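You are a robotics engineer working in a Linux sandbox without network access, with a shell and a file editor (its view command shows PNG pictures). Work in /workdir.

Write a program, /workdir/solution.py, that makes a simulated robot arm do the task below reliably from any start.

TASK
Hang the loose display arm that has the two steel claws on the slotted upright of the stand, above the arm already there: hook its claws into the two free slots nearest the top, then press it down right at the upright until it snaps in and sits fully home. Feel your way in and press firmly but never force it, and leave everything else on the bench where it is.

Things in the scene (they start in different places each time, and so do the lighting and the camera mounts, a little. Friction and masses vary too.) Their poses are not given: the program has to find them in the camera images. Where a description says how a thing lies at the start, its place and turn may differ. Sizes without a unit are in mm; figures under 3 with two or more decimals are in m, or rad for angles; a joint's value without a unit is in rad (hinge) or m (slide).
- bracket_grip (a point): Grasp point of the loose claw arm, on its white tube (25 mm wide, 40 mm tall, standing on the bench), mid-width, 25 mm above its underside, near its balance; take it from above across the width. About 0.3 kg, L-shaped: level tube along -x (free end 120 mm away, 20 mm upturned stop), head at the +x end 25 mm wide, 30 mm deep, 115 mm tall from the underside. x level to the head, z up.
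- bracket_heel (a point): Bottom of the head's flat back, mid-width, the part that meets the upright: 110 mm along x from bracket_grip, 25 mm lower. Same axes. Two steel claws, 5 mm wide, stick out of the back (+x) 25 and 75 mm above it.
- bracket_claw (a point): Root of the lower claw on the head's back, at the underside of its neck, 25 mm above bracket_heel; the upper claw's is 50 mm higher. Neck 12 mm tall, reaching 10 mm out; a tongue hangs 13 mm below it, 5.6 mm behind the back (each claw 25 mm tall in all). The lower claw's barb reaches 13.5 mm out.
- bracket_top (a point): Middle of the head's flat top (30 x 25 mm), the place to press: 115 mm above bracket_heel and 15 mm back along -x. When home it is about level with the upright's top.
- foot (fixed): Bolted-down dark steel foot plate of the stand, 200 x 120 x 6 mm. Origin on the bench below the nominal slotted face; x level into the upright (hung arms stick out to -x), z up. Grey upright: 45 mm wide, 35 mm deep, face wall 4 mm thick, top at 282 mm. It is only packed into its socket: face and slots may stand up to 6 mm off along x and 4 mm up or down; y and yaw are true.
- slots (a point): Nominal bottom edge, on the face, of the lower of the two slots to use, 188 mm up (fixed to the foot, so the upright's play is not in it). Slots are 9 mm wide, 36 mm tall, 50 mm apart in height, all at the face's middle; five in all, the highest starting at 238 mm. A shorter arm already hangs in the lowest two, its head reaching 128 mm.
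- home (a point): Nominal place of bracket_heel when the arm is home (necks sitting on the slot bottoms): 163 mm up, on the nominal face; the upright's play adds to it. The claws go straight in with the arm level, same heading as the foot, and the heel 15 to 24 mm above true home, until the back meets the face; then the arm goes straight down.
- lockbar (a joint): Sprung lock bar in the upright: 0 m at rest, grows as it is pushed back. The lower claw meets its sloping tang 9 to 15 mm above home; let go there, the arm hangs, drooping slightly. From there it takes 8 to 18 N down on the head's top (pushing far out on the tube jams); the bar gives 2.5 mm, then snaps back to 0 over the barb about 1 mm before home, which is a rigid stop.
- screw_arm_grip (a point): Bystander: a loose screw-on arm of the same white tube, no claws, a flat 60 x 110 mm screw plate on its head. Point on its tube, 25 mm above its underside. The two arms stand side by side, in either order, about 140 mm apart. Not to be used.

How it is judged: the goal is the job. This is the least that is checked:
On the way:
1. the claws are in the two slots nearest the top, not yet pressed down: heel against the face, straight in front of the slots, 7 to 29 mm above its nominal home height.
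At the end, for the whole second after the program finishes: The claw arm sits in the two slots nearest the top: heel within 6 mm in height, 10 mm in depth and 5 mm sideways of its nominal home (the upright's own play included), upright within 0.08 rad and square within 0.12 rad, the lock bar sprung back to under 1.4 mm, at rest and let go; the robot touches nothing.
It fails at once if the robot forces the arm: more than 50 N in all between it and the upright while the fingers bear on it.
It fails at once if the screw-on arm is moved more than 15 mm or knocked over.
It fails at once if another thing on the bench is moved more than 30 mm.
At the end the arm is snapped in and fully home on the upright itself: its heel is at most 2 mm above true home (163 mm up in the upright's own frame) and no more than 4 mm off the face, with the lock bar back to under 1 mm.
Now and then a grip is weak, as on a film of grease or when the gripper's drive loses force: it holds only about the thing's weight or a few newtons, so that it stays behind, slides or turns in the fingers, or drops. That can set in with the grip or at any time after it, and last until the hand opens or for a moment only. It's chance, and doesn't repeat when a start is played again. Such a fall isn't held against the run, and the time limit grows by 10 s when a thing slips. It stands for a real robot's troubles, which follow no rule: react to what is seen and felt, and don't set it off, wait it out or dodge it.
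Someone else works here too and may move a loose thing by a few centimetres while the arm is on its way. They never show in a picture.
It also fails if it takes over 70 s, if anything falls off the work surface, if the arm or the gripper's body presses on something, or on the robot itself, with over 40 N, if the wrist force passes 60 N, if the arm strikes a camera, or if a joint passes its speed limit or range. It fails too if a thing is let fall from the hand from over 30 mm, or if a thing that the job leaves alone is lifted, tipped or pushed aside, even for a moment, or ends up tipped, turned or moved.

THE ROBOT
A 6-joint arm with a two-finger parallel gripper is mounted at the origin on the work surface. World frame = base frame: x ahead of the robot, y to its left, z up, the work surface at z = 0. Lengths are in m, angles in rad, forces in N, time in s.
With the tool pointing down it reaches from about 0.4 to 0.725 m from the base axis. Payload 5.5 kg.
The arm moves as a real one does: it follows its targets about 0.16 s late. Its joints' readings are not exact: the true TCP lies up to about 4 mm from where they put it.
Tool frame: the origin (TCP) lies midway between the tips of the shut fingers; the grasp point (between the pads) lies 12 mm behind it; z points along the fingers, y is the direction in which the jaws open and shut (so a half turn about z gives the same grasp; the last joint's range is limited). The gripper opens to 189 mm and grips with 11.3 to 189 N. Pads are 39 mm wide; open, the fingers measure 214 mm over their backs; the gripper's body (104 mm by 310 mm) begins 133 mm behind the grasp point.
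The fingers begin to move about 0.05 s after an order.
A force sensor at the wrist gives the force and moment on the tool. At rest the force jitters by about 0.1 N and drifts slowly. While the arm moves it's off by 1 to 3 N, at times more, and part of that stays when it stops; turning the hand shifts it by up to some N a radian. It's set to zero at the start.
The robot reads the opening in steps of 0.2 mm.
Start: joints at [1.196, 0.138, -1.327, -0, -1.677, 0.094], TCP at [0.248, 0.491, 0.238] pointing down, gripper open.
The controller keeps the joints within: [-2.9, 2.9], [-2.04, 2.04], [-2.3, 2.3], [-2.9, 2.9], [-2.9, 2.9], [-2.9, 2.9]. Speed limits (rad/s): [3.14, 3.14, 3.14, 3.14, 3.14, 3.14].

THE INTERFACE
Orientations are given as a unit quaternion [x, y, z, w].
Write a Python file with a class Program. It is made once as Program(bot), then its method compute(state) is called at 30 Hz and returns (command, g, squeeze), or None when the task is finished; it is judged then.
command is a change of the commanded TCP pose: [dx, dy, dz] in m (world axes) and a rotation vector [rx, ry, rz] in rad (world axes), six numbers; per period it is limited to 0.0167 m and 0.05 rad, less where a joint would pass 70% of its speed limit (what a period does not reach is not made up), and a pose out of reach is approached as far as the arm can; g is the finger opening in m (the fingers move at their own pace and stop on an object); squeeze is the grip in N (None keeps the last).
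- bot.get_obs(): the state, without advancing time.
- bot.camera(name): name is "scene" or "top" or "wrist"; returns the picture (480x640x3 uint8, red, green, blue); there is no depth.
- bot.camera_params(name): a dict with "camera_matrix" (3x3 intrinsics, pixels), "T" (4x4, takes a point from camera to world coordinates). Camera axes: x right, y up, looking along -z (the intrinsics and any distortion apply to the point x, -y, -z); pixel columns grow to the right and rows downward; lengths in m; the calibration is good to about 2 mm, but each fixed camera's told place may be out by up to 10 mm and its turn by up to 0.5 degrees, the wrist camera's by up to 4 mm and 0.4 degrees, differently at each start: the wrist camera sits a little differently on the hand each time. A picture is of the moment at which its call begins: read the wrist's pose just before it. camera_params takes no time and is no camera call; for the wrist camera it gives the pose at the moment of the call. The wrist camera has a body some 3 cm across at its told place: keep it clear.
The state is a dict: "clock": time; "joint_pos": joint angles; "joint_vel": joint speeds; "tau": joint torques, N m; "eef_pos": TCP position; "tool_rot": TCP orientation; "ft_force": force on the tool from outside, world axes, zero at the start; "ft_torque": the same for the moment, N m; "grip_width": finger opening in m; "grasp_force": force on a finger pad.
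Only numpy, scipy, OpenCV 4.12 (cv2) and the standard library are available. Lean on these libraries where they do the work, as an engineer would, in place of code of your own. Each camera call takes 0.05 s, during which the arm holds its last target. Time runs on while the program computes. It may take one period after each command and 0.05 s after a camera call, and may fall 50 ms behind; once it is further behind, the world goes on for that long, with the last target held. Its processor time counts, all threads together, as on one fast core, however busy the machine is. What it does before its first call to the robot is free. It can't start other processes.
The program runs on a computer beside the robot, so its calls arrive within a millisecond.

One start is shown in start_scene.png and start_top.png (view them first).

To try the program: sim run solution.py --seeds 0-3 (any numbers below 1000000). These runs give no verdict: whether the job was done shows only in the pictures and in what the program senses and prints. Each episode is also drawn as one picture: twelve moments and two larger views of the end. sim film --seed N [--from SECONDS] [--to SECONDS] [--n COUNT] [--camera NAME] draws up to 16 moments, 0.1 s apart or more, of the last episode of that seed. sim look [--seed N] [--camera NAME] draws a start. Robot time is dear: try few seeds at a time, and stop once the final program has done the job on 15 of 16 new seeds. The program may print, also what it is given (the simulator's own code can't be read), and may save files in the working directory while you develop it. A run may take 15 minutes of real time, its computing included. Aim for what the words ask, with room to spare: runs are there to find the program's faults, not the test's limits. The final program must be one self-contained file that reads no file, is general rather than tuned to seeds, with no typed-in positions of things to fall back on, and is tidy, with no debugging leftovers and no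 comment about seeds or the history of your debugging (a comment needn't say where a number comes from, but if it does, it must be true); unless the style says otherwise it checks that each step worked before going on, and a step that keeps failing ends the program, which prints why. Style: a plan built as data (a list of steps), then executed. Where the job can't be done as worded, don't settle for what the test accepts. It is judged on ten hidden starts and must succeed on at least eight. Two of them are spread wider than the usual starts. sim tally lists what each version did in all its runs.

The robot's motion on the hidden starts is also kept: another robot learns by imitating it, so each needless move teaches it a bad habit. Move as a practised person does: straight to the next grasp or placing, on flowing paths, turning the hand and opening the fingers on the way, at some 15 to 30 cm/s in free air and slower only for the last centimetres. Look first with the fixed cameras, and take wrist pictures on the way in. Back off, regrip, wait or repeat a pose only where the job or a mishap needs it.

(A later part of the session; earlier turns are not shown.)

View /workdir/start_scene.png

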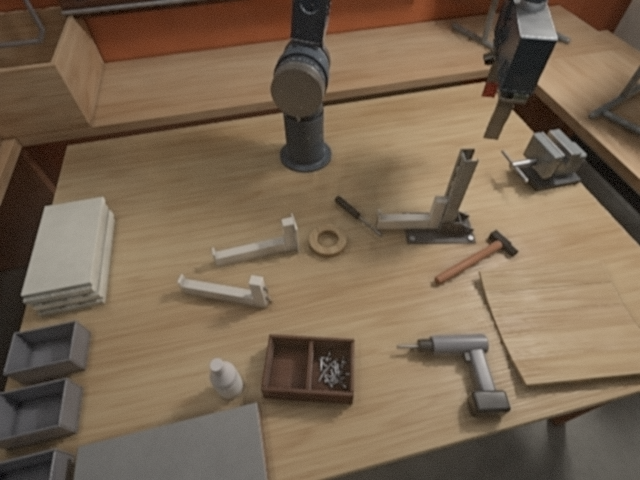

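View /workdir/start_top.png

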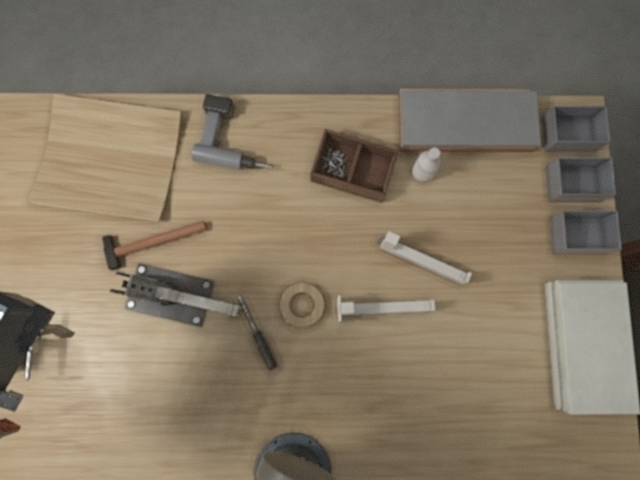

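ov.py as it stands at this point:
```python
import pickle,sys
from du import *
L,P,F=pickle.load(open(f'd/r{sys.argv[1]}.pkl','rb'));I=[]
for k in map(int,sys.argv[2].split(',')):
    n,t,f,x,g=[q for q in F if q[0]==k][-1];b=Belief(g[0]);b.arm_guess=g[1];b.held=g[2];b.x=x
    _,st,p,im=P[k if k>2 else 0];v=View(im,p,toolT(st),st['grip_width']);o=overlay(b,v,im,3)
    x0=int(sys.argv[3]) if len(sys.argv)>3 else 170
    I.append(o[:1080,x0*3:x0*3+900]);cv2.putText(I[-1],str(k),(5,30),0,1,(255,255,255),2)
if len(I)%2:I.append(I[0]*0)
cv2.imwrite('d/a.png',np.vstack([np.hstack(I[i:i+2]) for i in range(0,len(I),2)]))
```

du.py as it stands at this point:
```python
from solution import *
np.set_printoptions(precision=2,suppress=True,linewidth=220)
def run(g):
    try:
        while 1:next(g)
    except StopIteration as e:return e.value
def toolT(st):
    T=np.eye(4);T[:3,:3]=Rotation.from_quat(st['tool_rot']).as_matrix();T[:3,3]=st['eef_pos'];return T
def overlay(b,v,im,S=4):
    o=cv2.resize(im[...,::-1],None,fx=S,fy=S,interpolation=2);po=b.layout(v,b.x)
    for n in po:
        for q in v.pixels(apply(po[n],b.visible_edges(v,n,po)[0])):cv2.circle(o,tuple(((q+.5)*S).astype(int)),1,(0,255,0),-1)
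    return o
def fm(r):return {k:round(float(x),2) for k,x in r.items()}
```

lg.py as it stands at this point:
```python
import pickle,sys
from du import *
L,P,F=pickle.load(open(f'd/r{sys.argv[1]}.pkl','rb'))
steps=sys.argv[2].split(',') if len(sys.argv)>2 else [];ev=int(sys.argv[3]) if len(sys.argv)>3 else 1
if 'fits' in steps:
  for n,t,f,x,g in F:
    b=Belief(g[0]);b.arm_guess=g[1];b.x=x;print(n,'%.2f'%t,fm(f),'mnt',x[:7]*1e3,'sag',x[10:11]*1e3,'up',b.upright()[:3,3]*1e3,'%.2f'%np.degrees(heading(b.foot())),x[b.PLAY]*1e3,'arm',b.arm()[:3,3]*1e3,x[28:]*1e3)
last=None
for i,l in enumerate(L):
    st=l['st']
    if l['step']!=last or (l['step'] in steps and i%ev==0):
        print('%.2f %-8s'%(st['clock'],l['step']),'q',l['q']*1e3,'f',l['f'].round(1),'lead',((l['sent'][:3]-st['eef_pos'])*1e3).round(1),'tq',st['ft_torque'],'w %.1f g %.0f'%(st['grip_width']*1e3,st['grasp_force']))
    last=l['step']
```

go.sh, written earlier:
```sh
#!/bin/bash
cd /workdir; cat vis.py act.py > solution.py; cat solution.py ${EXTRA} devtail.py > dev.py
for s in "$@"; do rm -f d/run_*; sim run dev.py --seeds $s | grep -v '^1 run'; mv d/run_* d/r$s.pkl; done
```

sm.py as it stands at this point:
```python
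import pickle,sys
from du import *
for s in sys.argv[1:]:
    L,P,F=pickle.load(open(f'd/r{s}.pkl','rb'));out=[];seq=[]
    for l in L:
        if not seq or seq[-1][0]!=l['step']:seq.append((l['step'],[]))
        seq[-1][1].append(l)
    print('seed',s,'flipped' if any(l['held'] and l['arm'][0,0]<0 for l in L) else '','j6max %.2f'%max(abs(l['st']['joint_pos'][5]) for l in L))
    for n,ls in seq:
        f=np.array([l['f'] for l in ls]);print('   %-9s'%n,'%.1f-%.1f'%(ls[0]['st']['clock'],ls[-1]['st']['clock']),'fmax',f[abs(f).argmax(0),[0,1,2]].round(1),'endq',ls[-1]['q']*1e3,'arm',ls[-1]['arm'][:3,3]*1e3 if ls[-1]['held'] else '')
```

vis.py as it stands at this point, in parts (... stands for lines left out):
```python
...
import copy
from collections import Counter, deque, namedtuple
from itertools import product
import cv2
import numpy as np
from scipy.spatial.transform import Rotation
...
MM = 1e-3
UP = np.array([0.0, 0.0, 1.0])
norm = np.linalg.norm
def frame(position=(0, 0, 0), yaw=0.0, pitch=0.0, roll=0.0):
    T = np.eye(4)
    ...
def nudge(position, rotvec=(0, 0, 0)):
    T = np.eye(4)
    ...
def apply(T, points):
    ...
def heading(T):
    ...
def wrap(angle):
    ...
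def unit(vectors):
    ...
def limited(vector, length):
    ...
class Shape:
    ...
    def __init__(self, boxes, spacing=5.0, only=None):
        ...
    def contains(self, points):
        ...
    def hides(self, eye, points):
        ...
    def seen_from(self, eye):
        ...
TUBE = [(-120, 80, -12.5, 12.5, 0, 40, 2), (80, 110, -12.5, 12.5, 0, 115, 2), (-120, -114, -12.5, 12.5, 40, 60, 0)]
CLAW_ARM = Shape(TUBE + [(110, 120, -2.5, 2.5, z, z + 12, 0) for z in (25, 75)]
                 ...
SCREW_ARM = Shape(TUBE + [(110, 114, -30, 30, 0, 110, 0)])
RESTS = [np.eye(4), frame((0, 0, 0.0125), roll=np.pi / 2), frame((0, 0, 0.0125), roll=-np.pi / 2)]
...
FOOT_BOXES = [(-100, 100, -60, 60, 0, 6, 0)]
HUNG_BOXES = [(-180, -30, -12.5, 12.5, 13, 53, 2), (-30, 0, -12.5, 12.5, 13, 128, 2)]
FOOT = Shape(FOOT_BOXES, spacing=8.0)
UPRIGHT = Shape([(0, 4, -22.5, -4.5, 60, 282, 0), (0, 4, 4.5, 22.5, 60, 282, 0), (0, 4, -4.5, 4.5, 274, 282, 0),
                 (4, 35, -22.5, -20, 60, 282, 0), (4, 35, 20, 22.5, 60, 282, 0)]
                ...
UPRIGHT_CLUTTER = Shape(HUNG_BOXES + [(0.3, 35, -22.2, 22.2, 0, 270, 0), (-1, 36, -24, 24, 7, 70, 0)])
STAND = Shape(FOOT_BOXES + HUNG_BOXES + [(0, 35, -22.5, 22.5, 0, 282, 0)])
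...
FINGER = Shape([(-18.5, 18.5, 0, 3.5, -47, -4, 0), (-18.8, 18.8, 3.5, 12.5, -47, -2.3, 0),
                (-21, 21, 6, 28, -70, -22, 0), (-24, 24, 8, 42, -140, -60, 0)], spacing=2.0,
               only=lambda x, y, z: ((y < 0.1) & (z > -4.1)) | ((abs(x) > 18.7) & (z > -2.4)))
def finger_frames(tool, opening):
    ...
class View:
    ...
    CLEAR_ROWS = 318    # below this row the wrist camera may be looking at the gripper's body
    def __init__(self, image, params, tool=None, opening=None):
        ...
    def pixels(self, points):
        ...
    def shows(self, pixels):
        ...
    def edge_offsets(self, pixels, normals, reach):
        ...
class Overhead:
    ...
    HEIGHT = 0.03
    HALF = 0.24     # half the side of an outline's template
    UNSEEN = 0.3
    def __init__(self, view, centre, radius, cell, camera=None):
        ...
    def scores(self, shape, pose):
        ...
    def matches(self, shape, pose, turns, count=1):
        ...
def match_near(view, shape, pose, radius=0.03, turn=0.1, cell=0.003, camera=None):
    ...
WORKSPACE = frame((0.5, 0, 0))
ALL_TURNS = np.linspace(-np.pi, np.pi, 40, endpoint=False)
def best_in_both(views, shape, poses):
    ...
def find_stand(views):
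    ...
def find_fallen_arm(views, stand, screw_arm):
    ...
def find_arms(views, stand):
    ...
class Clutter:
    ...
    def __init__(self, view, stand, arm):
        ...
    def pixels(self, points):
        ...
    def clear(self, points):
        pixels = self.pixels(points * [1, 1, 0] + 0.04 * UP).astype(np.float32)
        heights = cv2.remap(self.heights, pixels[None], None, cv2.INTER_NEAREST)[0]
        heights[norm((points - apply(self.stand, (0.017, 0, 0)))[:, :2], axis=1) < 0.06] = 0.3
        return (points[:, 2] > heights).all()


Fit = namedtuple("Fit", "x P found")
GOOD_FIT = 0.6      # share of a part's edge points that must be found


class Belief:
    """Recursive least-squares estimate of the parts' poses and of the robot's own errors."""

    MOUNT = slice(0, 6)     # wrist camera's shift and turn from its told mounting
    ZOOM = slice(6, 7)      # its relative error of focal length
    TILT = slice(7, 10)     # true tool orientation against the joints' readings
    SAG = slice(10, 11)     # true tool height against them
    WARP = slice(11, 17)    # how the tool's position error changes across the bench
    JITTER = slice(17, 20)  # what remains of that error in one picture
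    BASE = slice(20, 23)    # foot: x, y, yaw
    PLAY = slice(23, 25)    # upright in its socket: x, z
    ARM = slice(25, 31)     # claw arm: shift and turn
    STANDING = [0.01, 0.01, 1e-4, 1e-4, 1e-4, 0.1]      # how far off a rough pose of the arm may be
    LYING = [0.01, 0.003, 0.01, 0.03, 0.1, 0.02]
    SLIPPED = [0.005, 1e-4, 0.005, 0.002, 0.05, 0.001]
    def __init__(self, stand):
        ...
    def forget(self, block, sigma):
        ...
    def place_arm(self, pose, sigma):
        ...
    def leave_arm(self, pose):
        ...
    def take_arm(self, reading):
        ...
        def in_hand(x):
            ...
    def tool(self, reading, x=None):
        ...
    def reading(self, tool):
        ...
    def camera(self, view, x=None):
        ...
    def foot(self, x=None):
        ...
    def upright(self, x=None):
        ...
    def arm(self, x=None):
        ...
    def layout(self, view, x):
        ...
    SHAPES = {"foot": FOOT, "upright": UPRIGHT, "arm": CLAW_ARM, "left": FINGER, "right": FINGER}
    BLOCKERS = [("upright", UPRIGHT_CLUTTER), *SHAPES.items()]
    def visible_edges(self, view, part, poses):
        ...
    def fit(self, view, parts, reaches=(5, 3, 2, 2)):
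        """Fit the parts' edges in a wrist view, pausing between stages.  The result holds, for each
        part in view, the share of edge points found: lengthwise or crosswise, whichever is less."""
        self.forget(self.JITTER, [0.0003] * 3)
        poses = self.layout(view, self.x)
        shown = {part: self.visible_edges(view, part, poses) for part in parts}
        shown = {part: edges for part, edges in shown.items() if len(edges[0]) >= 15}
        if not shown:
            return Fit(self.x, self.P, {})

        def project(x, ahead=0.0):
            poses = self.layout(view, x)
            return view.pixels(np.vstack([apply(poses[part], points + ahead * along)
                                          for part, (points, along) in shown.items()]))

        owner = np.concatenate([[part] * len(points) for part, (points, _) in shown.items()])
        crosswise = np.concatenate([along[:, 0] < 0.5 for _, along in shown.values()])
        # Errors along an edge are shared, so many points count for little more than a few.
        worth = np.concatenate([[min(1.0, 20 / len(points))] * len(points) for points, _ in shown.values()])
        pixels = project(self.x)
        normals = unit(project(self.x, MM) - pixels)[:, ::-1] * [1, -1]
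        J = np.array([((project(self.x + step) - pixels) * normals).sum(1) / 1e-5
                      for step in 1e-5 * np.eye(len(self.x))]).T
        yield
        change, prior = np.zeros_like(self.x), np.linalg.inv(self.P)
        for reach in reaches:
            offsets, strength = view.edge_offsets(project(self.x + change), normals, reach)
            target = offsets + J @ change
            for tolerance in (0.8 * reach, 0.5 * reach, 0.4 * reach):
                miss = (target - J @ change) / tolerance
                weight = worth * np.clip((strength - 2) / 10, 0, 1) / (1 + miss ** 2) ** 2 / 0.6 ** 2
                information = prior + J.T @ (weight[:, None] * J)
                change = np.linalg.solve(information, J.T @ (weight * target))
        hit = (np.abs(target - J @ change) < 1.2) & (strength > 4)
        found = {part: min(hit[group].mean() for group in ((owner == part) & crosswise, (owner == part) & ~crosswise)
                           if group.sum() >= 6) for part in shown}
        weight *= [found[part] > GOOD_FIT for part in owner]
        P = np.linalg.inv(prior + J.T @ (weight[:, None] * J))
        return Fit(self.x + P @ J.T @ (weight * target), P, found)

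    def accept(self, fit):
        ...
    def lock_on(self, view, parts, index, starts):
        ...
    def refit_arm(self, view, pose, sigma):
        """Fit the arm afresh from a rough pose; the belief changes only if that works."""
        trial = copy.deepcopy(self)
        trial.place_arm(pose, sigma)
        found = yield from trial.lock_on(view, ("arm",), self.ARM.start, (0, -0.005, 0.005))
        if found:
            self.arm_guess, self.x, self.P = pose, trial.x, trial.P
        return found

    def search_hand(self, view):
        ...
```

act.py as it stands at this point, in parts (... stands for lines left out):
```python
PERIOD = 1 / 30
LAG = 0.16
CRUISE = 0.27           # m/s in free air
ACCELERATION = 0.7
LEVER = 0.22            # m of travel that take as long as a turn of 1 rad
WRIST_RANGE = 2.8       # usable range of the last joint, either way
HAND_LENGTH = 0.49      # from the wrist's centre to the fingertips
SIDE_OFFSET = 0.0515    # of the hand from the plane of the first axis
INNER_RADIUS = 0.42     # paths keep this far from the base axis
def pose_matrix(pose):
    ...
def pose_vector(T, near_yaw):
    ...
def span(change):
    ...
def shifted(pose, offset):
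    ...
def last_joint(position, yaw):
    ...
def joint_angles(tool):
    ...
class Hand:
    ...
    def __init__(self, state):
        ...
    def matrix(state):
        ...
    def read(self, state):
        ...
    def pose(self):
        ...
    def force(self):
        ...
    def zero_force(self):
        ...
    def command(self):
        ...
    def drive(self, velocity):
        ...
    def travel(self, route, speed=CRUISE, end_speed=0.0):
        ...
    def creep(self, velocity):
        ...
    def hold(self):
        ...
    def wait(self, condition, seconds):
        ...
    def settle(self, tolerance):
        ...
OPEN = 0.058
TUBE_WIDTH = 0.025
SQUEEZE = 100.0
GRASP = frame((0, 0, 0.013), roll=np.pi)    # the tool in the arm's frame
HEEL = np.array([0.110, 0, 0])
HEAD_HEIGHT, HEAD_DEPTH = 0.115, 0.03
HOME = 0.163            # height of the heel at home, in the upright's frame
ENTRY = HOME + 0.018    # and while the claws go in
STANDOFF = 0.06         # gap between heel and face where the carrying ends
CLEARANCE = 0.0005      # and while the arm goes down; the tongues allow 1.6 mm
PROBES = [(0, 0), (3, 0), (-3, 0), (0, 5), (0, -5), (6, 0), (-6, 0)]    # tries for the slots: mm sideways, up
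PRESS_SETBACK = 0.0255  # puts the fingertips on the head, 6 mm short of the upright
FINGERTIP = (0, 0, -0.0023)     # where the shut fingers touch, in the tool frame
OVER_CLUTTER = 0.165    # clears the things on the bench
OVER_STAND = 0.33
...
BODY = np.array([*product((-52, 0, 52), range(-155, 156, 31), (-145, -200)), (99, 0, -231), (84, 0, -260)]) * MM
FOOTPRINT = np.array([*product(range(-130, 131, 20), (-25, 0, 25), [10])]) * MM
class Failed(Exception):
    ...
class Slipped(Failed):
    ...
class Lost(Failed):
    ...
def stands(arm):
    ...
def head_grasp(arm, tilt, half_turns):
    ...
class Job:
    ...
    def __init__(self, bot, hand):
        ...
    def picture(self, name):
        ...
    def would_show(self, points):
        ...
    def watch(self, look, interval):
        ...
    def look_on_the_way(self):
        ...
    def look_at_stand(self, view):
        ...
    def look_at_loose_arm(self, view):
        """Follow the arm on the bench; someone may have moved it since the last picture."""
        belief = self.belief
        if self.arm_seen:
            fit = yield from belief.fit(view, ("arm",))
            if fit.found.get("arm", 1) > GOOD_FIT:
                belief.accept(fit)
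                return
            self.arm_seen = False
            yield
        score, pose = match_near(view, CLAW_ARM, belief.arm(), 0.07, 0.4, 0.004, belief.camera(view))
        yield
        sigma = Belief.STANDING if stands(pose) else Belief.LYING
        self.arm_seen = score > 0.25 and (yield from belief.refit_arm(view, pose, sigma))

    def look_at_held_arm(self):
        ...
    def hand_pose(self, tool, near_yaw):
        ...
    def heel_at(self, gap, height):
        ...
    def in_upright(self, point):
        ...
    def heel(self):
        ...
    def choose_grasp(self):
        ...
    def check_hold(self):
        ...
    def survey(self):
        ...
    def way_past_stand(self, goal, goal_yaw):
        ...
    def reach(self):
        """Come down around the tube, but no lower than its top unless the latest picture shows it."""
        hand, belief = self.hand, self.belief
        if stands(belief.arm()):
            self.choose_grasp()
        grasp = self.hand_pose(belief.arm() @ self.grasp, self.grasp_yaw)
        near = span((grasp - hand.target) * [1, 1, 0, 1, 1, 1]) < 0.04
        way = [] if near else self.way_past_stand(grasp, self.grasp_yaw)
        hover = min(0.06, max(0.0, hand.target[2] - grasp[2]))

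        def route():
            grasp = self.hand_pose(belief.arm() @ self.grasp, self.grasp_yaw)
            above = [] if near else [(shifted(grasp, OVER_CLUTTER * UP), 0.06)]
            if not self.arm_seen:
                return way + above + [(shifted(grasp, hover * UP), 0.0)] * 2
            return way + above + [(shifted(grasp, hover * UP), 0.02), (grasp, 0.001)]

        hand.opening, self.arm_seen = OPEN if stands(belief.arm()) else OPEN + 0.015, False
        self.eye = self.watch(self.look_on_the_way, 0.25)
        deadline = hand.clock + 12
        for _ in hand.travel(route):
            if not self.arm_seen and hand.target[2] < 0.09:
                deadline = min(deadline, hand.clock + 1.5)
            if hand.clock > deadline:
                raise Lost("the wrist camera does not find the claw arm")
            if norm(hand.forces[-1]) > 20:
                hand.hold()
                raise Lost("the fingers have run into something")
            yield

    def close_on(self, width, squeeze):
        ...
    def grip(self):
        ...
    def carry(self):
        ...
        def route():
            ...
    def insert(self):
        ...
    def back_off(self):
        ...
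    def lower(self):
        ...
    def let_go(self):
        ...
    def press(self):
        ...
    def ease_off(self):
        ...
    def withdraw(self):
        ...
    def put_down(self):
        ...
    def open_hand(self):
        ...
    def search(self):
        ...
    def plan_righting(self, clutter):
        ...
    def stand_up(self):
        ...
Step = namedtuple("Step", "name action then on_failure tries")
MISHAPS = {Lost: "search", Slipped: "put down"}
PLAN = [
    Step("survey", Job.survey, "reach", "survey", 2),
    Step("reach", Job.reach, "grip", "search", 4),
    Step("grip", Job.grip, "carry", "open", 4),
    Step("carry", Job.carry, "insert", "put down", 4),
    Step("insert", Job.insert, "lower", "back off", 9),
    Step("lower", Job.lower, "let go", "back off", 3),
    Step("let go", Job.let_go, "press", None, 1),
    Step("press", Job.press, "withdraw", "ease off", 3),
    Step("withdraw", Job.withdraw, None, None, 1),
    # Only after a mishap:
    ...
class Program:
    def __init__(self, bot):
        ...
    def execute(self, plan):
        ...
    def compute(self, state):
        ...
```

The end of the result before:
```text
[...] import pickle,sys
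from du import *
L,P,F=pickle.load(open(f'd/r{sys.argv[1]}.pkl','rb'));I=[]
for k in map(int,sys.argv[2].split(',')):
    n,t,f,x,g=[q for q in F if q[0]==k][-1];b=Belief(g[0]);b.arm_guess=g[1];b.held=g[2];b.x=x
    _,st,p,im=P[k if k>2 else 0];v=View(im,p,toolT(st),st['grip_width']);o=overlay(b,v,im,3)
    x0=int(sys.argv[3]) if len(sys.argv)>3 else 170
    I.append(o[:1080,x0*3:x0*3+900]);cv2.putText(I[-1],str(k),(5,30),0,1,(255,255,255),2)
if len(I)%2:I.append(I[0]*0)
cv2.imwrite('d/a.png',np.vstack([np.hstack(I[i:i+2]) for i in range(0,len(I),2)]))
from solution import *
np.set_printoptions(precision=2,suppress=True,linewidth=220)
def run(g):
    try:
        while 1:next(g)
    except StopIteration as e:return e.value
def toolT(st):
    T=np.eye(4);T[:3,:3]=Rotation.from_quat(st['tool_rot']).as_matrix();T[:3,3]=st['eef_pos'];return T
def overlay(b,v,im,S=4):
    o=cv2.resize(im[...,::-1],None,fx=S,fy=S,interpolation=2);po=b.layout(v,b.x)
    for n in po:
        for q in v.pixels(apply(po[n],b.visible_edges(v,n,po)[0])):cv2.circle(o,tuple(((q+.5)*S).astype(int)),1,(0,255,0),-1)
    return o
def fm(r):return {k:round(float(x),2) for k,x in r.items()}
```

```bash
cd /workdir && python3 ov.py 7 12,13,14,19
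```

View /workdir/d/a.png

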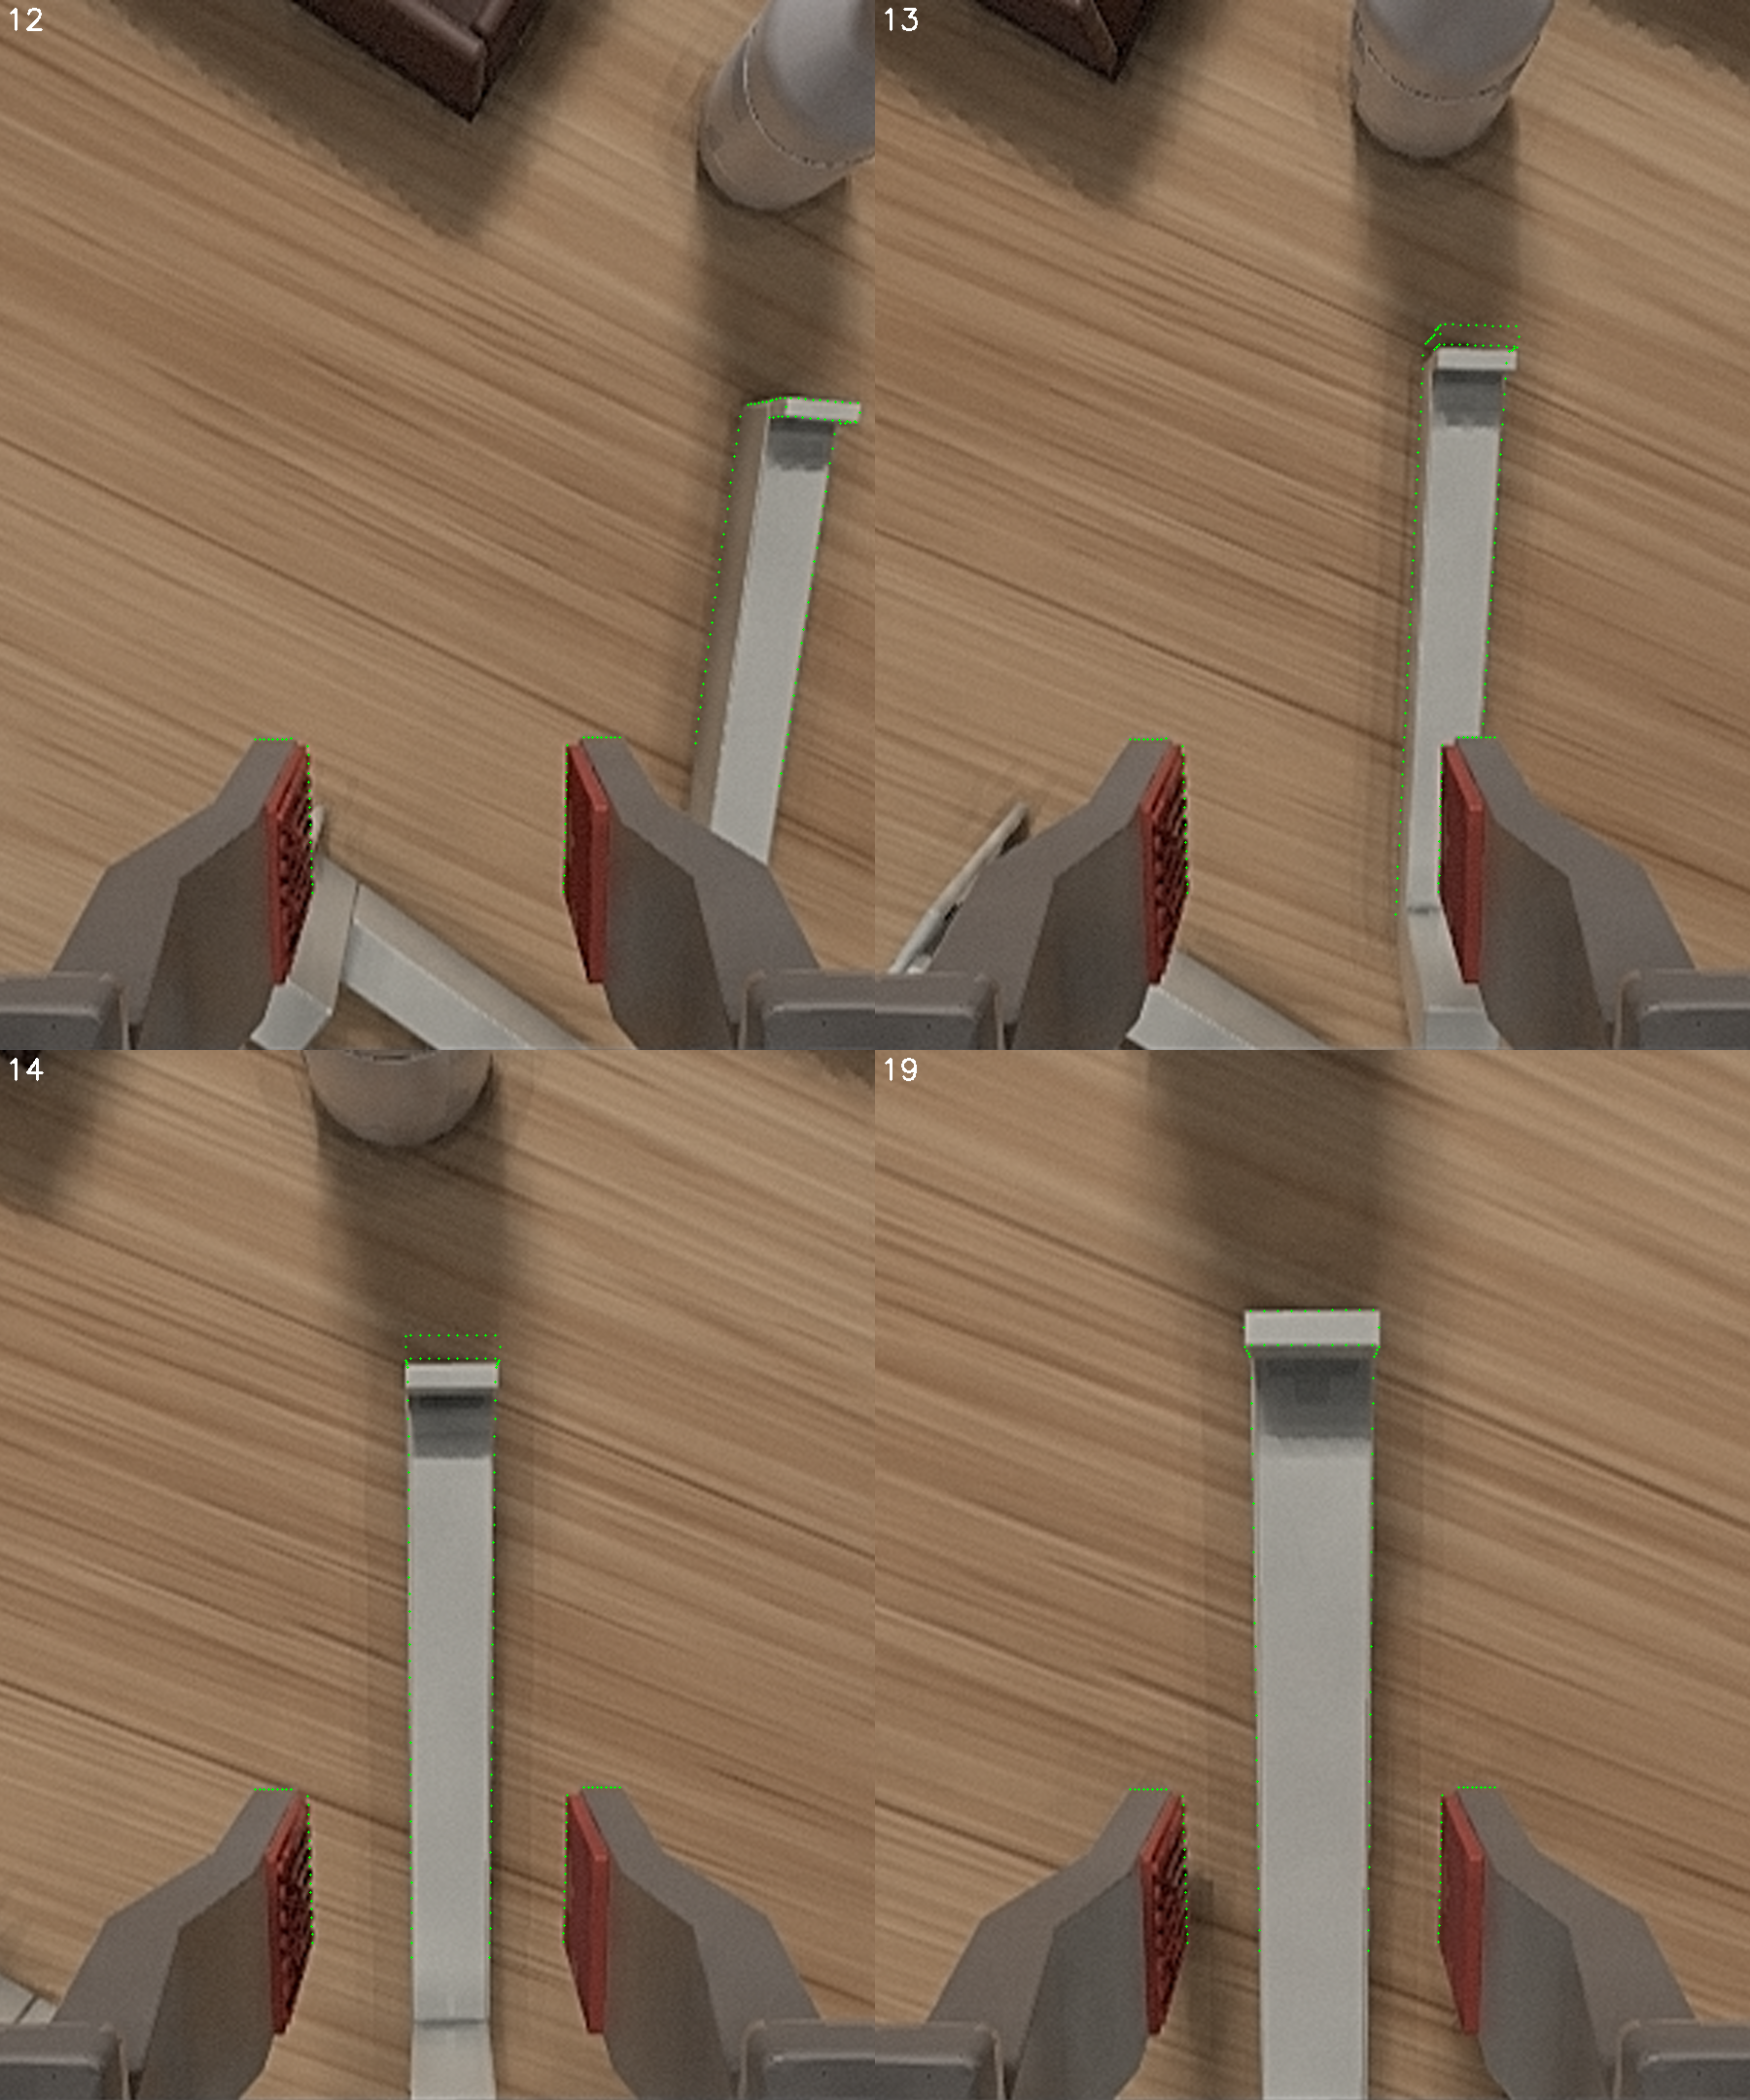

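```bash
cd /workdir && cat > st.py <<'E'
import pickle,sys,glob
from du import *
def shares(b,v,part):
    po=b.layout(v,b.x);pts,al=b.visible_edges(v,part,po)
    if len(pts)<15:return None
    px=v.pixels(apply(po[part],pts));n=unit(v.pixels(apply(po[part],pts+MM*al))-px)[:,::-1]*[1,-1]
    o,s=v.edge_offsets(px,n,2);hit=(abs(o)<1.2)&(s>4);c=al[:,0]<.5
    return '%s c%.2f/%d l%.2f/%d'%(part[0],hit[c].mean() if c.any() else -1,c.sum(),hit[~c].mean() if (~c).any() else -1,(~c).sum())
for s in sys.argv[1:]:
    L,P,F=pickle.load(open(f'd/r{s}.pkl','rb'));out=[]
    for n,t,f,x,g in F:
        if 'arm' not in f or len(x)!=31:continue
        b=Belief(g[0]);b.arm_guess=g[1];b.held=g[2];b.x=x
        _,st,p,im=P[n]
        if _!='wrist':continue
        v=View(im,p,toolT(st),st['grip_width']);out.append(('H' if g[2] else '')+str(n)+':'+str(shares(b,v,'arm'))[2:])
    print(s,' | '.join(out))
E
ls d/r*.pkl; python3 st.py 0 2 3 5 6 7 8 10
```

```text
d/r0.pkl
d/r1.pkl
d/r10.pkl
d/r2.pkl
d/r3.pkl
d/r4.pkl
d/r5.pkl
d/r6.pkl
d/r7.pkl
d/r8.pkl
0 9:c0.83/47 l1.00/40 | 10:c0.91/54 l1.00/45 | 11:c0.85/54 l1.00/46 | 12:c1.00/47 l1.00/48 | 13:c0.97/39 l1.00/66 | 14:c0.90/39 l0.97/114 | 15:c1.00/29 l0.92/66 | 16:c1.00/29 l1.00/58 | 17:c1.00/28 l0.98/54 | H18:c1.00/28 l1.00/40 | H19:c1.00/28 l1.00/40 | H20:c1.00/28 l0.68/40 | H21:c1.00/28 l0.68/40 | H22:c1.00/28 l0.88/40 | H23:c1.00/28 l1.00/40 | H24:c1.00/28 l1.00/40 | H25:c1.00/28 l0.97/40 | H26:c1.00/28 l0.90/40 | H27:c1.00/28 l1.00/40 | H29:c1.00/28 l1.00/40 | H30:c1.00/28 l1.00/40 | H31:c1.00/28 l1.00/40 | H32:c1.00/28 l1.00/40
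2 9:c0.94/97 l0.84/51 | 10:c0.93/86 l0.97/60 | 11:c0.27/33 l0.21/71 | 11:c0.98/43 l0.93/70 | 12:c0.94/65 l0.94/98 | 13:c1.00/30 l0.96/55 | 14:c1.00/23 l0.96/50 | H15:c0.90/21 l1.00/36 | H16:c0.86/21 l1.00/36 | H17:c0.90/21 l0.97/36 | H18:c0.90/21 l0.97/36 | H19:c1.00/21 l0.97/36 | H20:c1.00/21 l1.00/36 | H21:c0.90/21 l1.00/36 | H22:c0.95/21 l1.00/36 | H23:c0.86/21 l1.00/36 | H24:c0.86/21 l1.00/36 | H25:c0.81/21 l0.97/36 | H26:c0.76/21 l0.97/36 | H27:c0.94/16 l0.97/34
3 8:c1.00/50 l1.00/78 | 9:c0.95/115 l0.96/97 | 10:c0.89/55 l1.00/89 | 11:c0.23/53 l0.22/82 | 11:c0.97/39 l1.00/79 | 12:c0.98/53 l1.00/79 | 13:c0.82/51 l0.90/122 | 14:c0.97/39 l1.00/111 | 15:c1.00/29 l0.95/62 | 16:c1.00/28 l1.00/56 | H17:c1.00/28 l1.00/40 | H18:c0.93/28 l1.00/40 | H19:c1.00/28 l0.82/40 | H20:c1.00/28 l0.95/40 | H21:c0.96/28 l0.97/40 | H22:c1.00/28 l1.00/40 | H23:c1.00/28 l1.00/40 | H24:c1.00/28 l1.00/40 | H25:c1.00/28 l0.97/40 | H26:c1.00/28 l0.95/40 | H27:c1.00/28 l0.85/40 | H28:c1.00/28 l0.90/40
5 9:c0.82/72 l1.00/38 | 10:c0.83/72 l0.98/41 | 11:c0.85/101 l1.00/47 | 12:c0.93/96 l0.92/53 | 13:c0.83/69 l0.74/100 | 14:c0.91/46 l0.97/103 | 15:c0.88/24 l0.80/61 | 16:c0.86/21 l0.90/52 | H18:c1.00/23 l0.94/36 | H19:c0.91/23 l0.94/36 | H20:c0.96/23 l0.97/36 | H21:c0.91/23 l0.97/36 | H22:c1.00/23 l0.94/36 | H23:c1.00/23 l0.94/36 | H24:c0.96/23 l0.88/34 | H25:c0.91/23 l0.85/34 | H26:c1.00/23 l0.94/34 | H27:c1.00/23 l0.94/34 | H28:c0.94/16 l0.94/32
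6 8:c0.73/22 l0.97/68 | 9:c0.71/42 l0.96/47 | 10:c0.73/41 l0.95/62 | 11:c0.53/40 l0.98/81 | 12:c0.60/73 l0.98/85 | 12:c0.99/71 l1.00/84 | 13:c0.94/62 l0.98/121 | 14:c0.83/52 l0.90/82 | 15:c0.48/50 l0.88/64 | 15:c0.62/50 l0.81/64 | 16:c1.00/51 l0.91/54 | 17:c0.96/25 l0.83/54 | 18:c0.74/27 l0.95/56 | 19:c0.93/27 l1.00/52 | H20:c0.92/25 l0.94/36 | H21:c0.92/25 l0.97/36 | H22:c0.92/25 l1.00/36 | H23:c0.88/25 l0.97/36 | H24:c0.84/25 l1.00/36 | H25:c1.00/25 l1.00/36 | H26:c0.92/24 l1.00/36 | H27:c0.96/24 l1.00/36 | H28:c0.79/24 l1.00/36 | H29:c0.92/24 l0.94/36 | H30:c0.83/24 l1.00/36 | H31:c0.83/24 l1.00/36 | H32:c0.92/24 l1.00/36 | H33:c0.96/24 l1.00/36 | H34:c1.00/24 l0.97/36 | H35:c0.88/24 l1.00/36 | H36:c0.88/24 l1.00/36 | H37:c1.00/18 l1.00/34
7 8:c0.96/25 l0.93/43 | 9:c1.00/41 l0.80/56 | 10:c1.00/40 l0.87/62 | 11:c1.00/39 l0.79/58 | 12:c1.00/39 l0.80/56 | 13:c0.92/39 l0.51/69 | 13:c0.03/40 l0.51/73 | 13:c0.07/42 l0.51/74 | 13:c0.23/39 l0.50/72 | 14:c0.00/29 l0.99/76 | 14:c0.10/29 l0.95/78 | 14:c0.24/29 l0.97/74 | 15:c0.00/28 l0.93/70 | 15:c0.00/28 l0.90/72 | 15:c0.18/28 l0.94/68 | 16:c0.61/28 l0.95/66 | 16:c0.00/28 l0.93/70 | 16:c0.61/28 l0.95/66 | 17:c0.61/28 l0.95/66 | 18:c0.57/28 l0.95/63 | 18:c0.61/28 l0.94/64 | 18:c0.61/28 l0.94/64 | 18:c1.00/28 l0.98/60 | 19:c1.00/28 l1.00/54 | 22:c1.00/37 l0.91/43 | 23:c1.00/46 l0.89/55 | 24:c1.00/40 l0.73/60 | 25:c1.00/40 l0.88/57 | 26:c1.00/39 l0.89/55 | 27:c0.95/39 l0.75/69 | 28:c0.95/39 l0.93/117 | 29:c1.00/29 l1.00/66 | 30:c1.00/28 l1.00/58 | 31:c1.00/28 l1.00/54 | H32:c1.00/28 l1.00/40 | H33:c1.00/28 l1.00/40 | H34:c1.00/28 l0.93/40 | H35:c1.00/28 l0.88/40 | H36:c1.00/28 l0.85/40 | H37:c1.00/28 l0.88/40 | H38:c1.00/28 l0.88/40 | H39:c1.00/28 l0.95/40 | H40:c1.00/28 l0.88/40 | H41:c1.00/28 l0.80/40 | H42:c1.00/28 l0.88/40 | H43:c1.00/28 l0.95/40 | H44:c1.00/28 l0.90/40 | H45:c1.00/28 l0.97/40
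8 10:c0.64/78 l0.67/48 | 11:c0.05/73 l0.31/111 | 11:c0.82/67 l0.94/119 | 12:c0.88/51 l0.96/75 | 13:c0.74/50 l0.97/64 | 14:c1.00/29 l0.94/54 | 15:c0.92/24 l0.88/50 | H16:c0.95/21 l1.00/36 | H17:c0.90/21 l0.94/36 | H18:c1.00/21 l0.97/36 | H19:c1.00/21 l0.97/36 | H20:c1.00/21 l0.97/36 | H21:c1.00/21 l1.00/36 | H22:c1.00/21 l1.00/36 | H23:c0.90/21 l0.97/36 | H24:c0.95/21 l0.94/36 | H25:c0.81/21 l1.00/36 | H26:c1.00/16 l0.97/34
10 8:c0.90/92 l0.92/91 | 9:c0.91/117 l0.95/101 | 10:c0.78/112 l1.00/93 | 10:c0.79/112 l1.00/93 | 11:c0.95/57 l0.99/85 | 11:c0.89/57 l0.99/85 | 12:c0.95/58 l1.00/84 | 12:c0.95/58 l1.00/84 | 13:c0.94/71 l0.96/122 | 13:c0.94/71 l0.94/122 | 14:c1.00/29 l1.00/74 | 14:c0.41/29 l1.00/76 | 15:c0.36/28 l1.00/64 | 16:c0.29/28 l1.00/56 | H17:c0.21/28 l0.97/40 | H18:c0.18/28 l1.00/40 | H19:c0.21/28 l0.88/40 | H20:c0.18/28 l0.78/40 | H21:c0.21/28 l0.85/40 | H22:c0.18/28 l0.97/40 | H23:c0.18/28 l1.00/40 | H24:c0.18/28 l0.90/40
```

```bash
cd /workdir && python3 - <<'E'
import re
v=open('vis.py').read();a=open('act.py').read()
def rep(s,o,n):
    assert s.count(o)==1,o
    return s.replace(o,n)
v=rep(v,"GOOD_FIT = 0.6      #","GOOD_FIT = 0.65     #")
v=rep(v,'''        """Fit the parts' edges in a wrist view, pausing between stages.  The result holds, for each
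        part in view, the share of edge points found: lengthwise or crosswise, whichever is less."""''','''        """Fit the parts' edges in a wrist view, pausing between stages.  The result holds, for each
        part in view, the share of edge points found: crosswise or lengthwise, whichever is less,
        with an allowance for a long side that is lost in shadow."""''')
v=rep(v,'''        found = {part: min(hit[group].mean() for group in ((owner == part) & crosswise, (owner == part) & ~crosswise)
                           if group.sum() >= 6) for part in shown}
''','''        found = {}
        for part in shown:
            groups = ((owner == part) & crosswise, 0.0), ((owner == part) & ~crosswise, 0.2)
            found[part] = min(hit[group].mean() + allowance for group, allowance in groups if group.sum() >= 6)
''')
v=rep(v,"self.ARM.start, (0, -0.005, 0.005))","self.ARM.start, (0, -0.005, 0.005, -0.01, 0.01))")
a=rep(a,'''            if fit.found.get("arm", 1) > GOOD_FIT:
                belief.accept(fit)
                return
            self.arm_seen = False
''','''            share = fit.found.get("arm", 1)
            if share > GOOD_FIT:
                belief.accept(fit)
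                return
            self.arm_seen = share > 0.45    # a poor picture, rather than a moved arm
''')
a=rep(a,'''        self.arm_seen = score > 0.25 and (yield from belief.refit_arm(view, pose, sigma))
''','''        if score > 0.25 and (yield from belief.refit_arm(view, pose, sigma)):
            self.arm_seen = True
''')
a=rep(a,'''        deadline = hand.clock + 12
        for _ in hand.travel(route):
            if not self.arm_seen and hand.target[2] < 0.09:
                deadline = min(deadline, hand.clock + 1.5)
            if hand.clock > deadline:
''','''        deadline, hovered = hand.clock + 12, 0.0
        for _ in hand.travel(route):
            hovered = 0.0 if self.arm_seen or hand.target[2] > 0.09 else hovered + hand.dt
            if hovered > 2 or hand.clock > deadline:
''')
open('vis.py','w').write(v);open('act.py','w').write(a)
E
./go.sh 7 10; python3 sm.py 7 10; python3 lg.py 7 insert,lower 3 | cut -c1-110 | sed -n 5,45p
```

```text
seed 7: ran (15.91 s, 0.17 s of it while the program computed)
  peaks (forces smoothed over 0.04 s; joint_speed as a share of its limit): {'wrist_N': 14.28, 'joint_speed': 0.62}
  printed:
    The claw arm is snapped in and home.
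seed 7 drawn, picture: /workdir/pics/film_32_7.png
seed 10: ran (20.84 s, 0.11 s of it while the program computed)
  peaks (forces smoothed over 0.04 s; joint_speed as a share of its limit): {'wrist_N': 14.65, 'joint_speed': 0.58}
  printed:
    8.4 s, step 'insert': the claws have met the face beside the slots.
    10.4 s, step 'insert': the claws have met the face beside the slots.
    12.4 s, step 'insert': the claws have met the face beside the slots.
    The claw arm is snapped in and home.
seed 10 drawn, picture: /workdir/pics/film_33_10.png
seed 7 flipped j6max 2.17
   survey    0.0-0.0 fmax [0. 0. 0.] endq [223.52 227.64 238.03] arm 
   reach     0.4-5.3 fmax [-5.7 -3.   5.1] endq [-688.74  -82.6    18.64] arm 
   grip      5.3-5.5 fmax [-1.1 -0.2 -0.9] endq [-688.86  -82.27   13.7 ] arm 
   carry     5.6-8.5 fmax [ -6.   -4.6 -10.6] endq [-92.96   3.74 211.13] arm [-0.35  0.01 15.09]
   insert    8.6-10.7 fmax [-3.3 -1.5  2.4] endq [ -1.3   -0.05 181.48] arm [-0.42  0.02 14.93]
   lower     10.7-11.5 fmax [-5.1 -0.5  4.9] endq [ -0.38   0.03 172.21] arm [-0.42  0.02 14.93]
   let go    11.5-12.6 fmax [-5.5  1.1  6.8] endq [-39.94   1.24 300.23] arm 
   press     12.6-14.0 fmax [3.1 1.1 9.5] endq [-25.46  -0.12 275.58] arm 
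   withdraw  14.0-14.5 fmax [-3.4  1.7 15.8] endq [-25.67   0.2  298.23] arm 
   end       14.5-14.5 fmax [-0.9  0.   0.2] endq [-25.59   0.09 299.85] arm 
seed 10 flipped j6max 2.05
   survey    0.0-0.0 fmax [0. 0. 0.] endq [317.11 346.24 238.03] arm 
   reach     0.3-4.8 fmax [-3.7 -3.1  5.4] endq [-425.28  -37.23   16.68] arm 
   grip      4.9-5.1 fmax [ 4.2 -2.  -1.8] endq [-425.29  -36.77   12.3 ] arm 
   carry     5.1-7.2 fmax [  5.   -4.3 -10.5] endq [-91.99   5.17 209.52] arm [ 0.02  0.07 15.28]
   insert    7.2-8.3 fmax [2.5 1.9 2.6] endq [-14.32   0.06 182.12] arm [ 0.02  0.08 15.22]
   back off  8.4-9.1 fmax [-9.3 -2.3 -2.4] endq [-49.69   2.51 199.26] arm [-0.63  0.1  16.13]
   insert    9.2-10.4 fmax [-3.8  1.6  3.1] endq [-12.75   2.91 182.67] arm [-0.12  0.1  16.48]
   back off  10.4-11.2 fmax [-4.2 -2.1 -4.1] endq [-50.15  -1.83 201.  ] arm [ 0.32  0.11 17.  ]
   insert    11.2-12.4 fmax [1.7 1.6 2.8] endq [-12.77  -3.16 182.65] arm [ 0.61  0.12 17.31]
   back off  12.4-13.3 fmax [-5.3 -2.5 -2.1] endq [-51.33  -0.75 206.53] arm [ 0.81  0.13 17.53]
   insert    13.3-15.4 fmax [-1.7  1.9  2.3] endq [ -1.37  -0.11 186.48] arm [ 0.92  0.13 17.66]
   lower     15.5-16.2 fmax [-4.4 -0.6  1.8] endq [ -0.58  -0.16 176.99] arm [ 0.92  0.13 17.66]
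   let go    16.3-17.3 fmax [-4.7  1.   7.5] endq [-38.2    1.16 299.24] arm 
   press     17.3-18.9 fmax [ 2.5  1.1 10.9] endq [-25.45   0.05 275.36] arm 
   withdraw  19.0-19.4 fmax [-3.4  2.1 16.9] endq [-25.64   0.44 298.  ] arm 
   end       19.4-19.4 fmax [-0.6 -0.4  1.2] endq [-25.57   0.32 299.62] arm 
8.57 insert   q [-88.95   3.53 210.1 ] f [-0.9 -0.1  0.4] lead [ 0.7 31.5 -5.9] tq [ 0.65  0.03 -0.04] w 24.7 
8.72 insert   q [-72.02   2.8  204.62] f [-1.3  0.3 -0.2] lead [  2.4  24.8 -10.5] tq [ 0.51  0.15 -0.05] w 24
8.82 insert   q [-59.24  -0.4  202.67] f [ 1.2 -0.8 -0.5] lead [ -0.1  19.  -13.1] tq [ 0.61  0.05 -0.04] w 24
8.93 insert   q [-47.47  -2.77 200.15] f [ 0.3 -0.2  0.1] lead [ -2.3  13.6 -13.8] tq [ 0.5  -0.04 -0.02] w 24
9.07 insert   q [-37.41  -1.58 193.21] f [-1.   0.5  0.2] lead [-1.2 10.6 -9.7] tq [ 0.2   0.05 -0.03] w 24.7 
9.18 insert   q [-31.32  -0.95 189.01] f [-0.1 -0.1 -0.7] lead [-0.7  8.9 -6.5] tq [ 0.3   0.02 -0.03] w 24.7 
9.32 insert   q [-23.82  -0.32 185.33] f [ 0.5 -0.   0.1] lead [-0.2  6.2 -3.7] tq [ 0.28  0.03 -0.03] w 24.7 
9.43 insert   q [-20.57  -0.15 183.99] f [-0.4  0.1  0.3] lead [-0.   5.3 -2.9] tq [ 0.12  0.03 -0.03] w 24.7 
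9.53 insert   q [-17.26  -0.05 182.8 ] f [ 0.   0.3 -0. ] lead [ 0.   3.7 -1.5] tq [ 0.15  0.02 -0.03] w 24.7 
9.62 insert   q [-14.95   0.03 182.11] f [0.2 0.3 0.2] lead [ 0.1  2.7 -0.7] tq [ 0.11  0.03 -0.03] w 24.7 g 1
9.72 insert   q [-13.27   0.06 181.78] f [-0.1  0.1  0.1] lead [ 0.1  2.2 -0.4] tq [ 0.08  0.03 -0.03] w 24.7 
9.82 insert   q [-11.92   0.08 181.59] f [-0.1 -0.4 -0.4] lead [ 0.1  2.1 -0.3] tq [ 0.08 -0.03 -0.02] w 24.7 
9.93 insert   q [-10.63   0.02 181.82] f [-0.5 -0.1  0.3] lead [ 0.   2.  -0.6] tq [ 0.05  0.02 -0.03] w 24.7 
10.03 insert   q [ -9.37  -0.03 181.98] f [ 0.1 -0.1  0.3] lead [-0.   1.9 -0.8] tq [ 0.04  0.02 -0.02] w 24.7
10.12 insert   q [ -8.14  -0.05 182.01] f [ 0.3 -0.1  0.3] lead [-0.   1.9 -1. ] tq [ 0.02  0.03 -0.02] w 24.7
10.22 insert   q [ -6.93  -0.05 181.97] f [ 0.1  0.2 -0.2] lead [-0.   1.9 -1.1] tq [ 0.02  0.03 -0.03] w 24.7
10.32 insert   q [ -5.71  -0.06 181.89] f [0.1 0.1 0. ] lead [-0.   1.9 -1.1] tq [-0.    0.03 -0.02] w 24.7 g 
10.43 insert   q [ -4.5   -0.05 181.78] f [-0.1 -0.1 -0.1] lead [-0.   1.9 -1.1] tq [-0.01  0.03 -0.02] w 24.7
10.53 insert   q [ -3.29  -0.05 181.68] f [-0.3 -0.   0.1] lead [-0.   1.9 -1.1] tq [-0.01  0.04 -0.02] w 24.7
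10.62 insert   q [ -2.08  -0.05 181.56] f [-0.   0.   0.3] lead [-0.   1.5 -1. ] tq [-0.03  0.03 -0.02] w 24.7
10.72 lower    q [ -0.98  -0.04 181.45] f [0.  0.2 0.2] lead [-0.   0.4 -1.2] tq [-0.02  0.04 -0.03] w 24.7 g 
10.82 lower    q [ -0.5   -0.05 181.26] f [-0.1 -0.2  0.6] lead [-0.1 -0.  -2.5] tq [-0.04  0.03 -0.02] w 24.7
10.93 lower    q [ -0.34  -0.07 180.3 ] f [ 0.2 -0.1  0.2] lead [-0.1 -0.2 -3.1] tq [-0.05  0.03 -0.02] w 24.7
11.03 lower    q [ -0.3   -0.05 178.86] f [ 0.1 -0.4  0.1] lead [-0.1 -0.2 -3.2] tq [-0.04  0.03 -0.01] w 24.7
11.12 lower    q [ -0.29  -0.03 177.29] f [ 0.2 -0.1 -0. ] lead [-0.1 -0.2 -3.3] tq [-0.05  0.02 -0.02] w 24.7
11.22 lower    q [ -0.29  -0.04 175.71] f [-0.2  0.1  0.2] lead [-0.1 -0.2 -3.3] tq [-0.06  0.03 -0.03] w 24.7
11.32 lower    q [ -0.32  -0.02 174.14] f [-2.2 -0.1  2. ] lead [-0.  -0.2 -3.3] tq [-0.43  0.02 -0.03] w 24.7
11.43 lower    q [ -0.38   0.03 172.72] f [-5.  -0.1  4.9] lead [ 0.  -0.1 -3.5] tq [-1.01  0.05 -0.03] w 24.7
11.54 let go   q [ -0.68  -0.28 170.79] f [-5.5 -0.1  4.3] lead [-0.  -0.   1.3] tq [-1.09  0.05 -0.02] w 24.7
12.64 press    q [-37.37   1.83 299.03] f [ 0.3  0.6 -1.4] lead [ 2.1 11.8 -6.1] tq [ 0.05  0.14 -0.03] w 1.5 
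14.04 withdraw q [-25.46  -0.13 275.54] f [-2.5  1.5 12.4] lead [0.  0.  1.2] tq [-0.32  0.45  0.  ] w 0.5 g 7
14.51 end      q [-25.59   0.09 299.85] f [-0.9  0.   0.2] lead [0.2 0.1 3.9] tq [-0.01  0.03 -0.02] w 0.5 g 0
```

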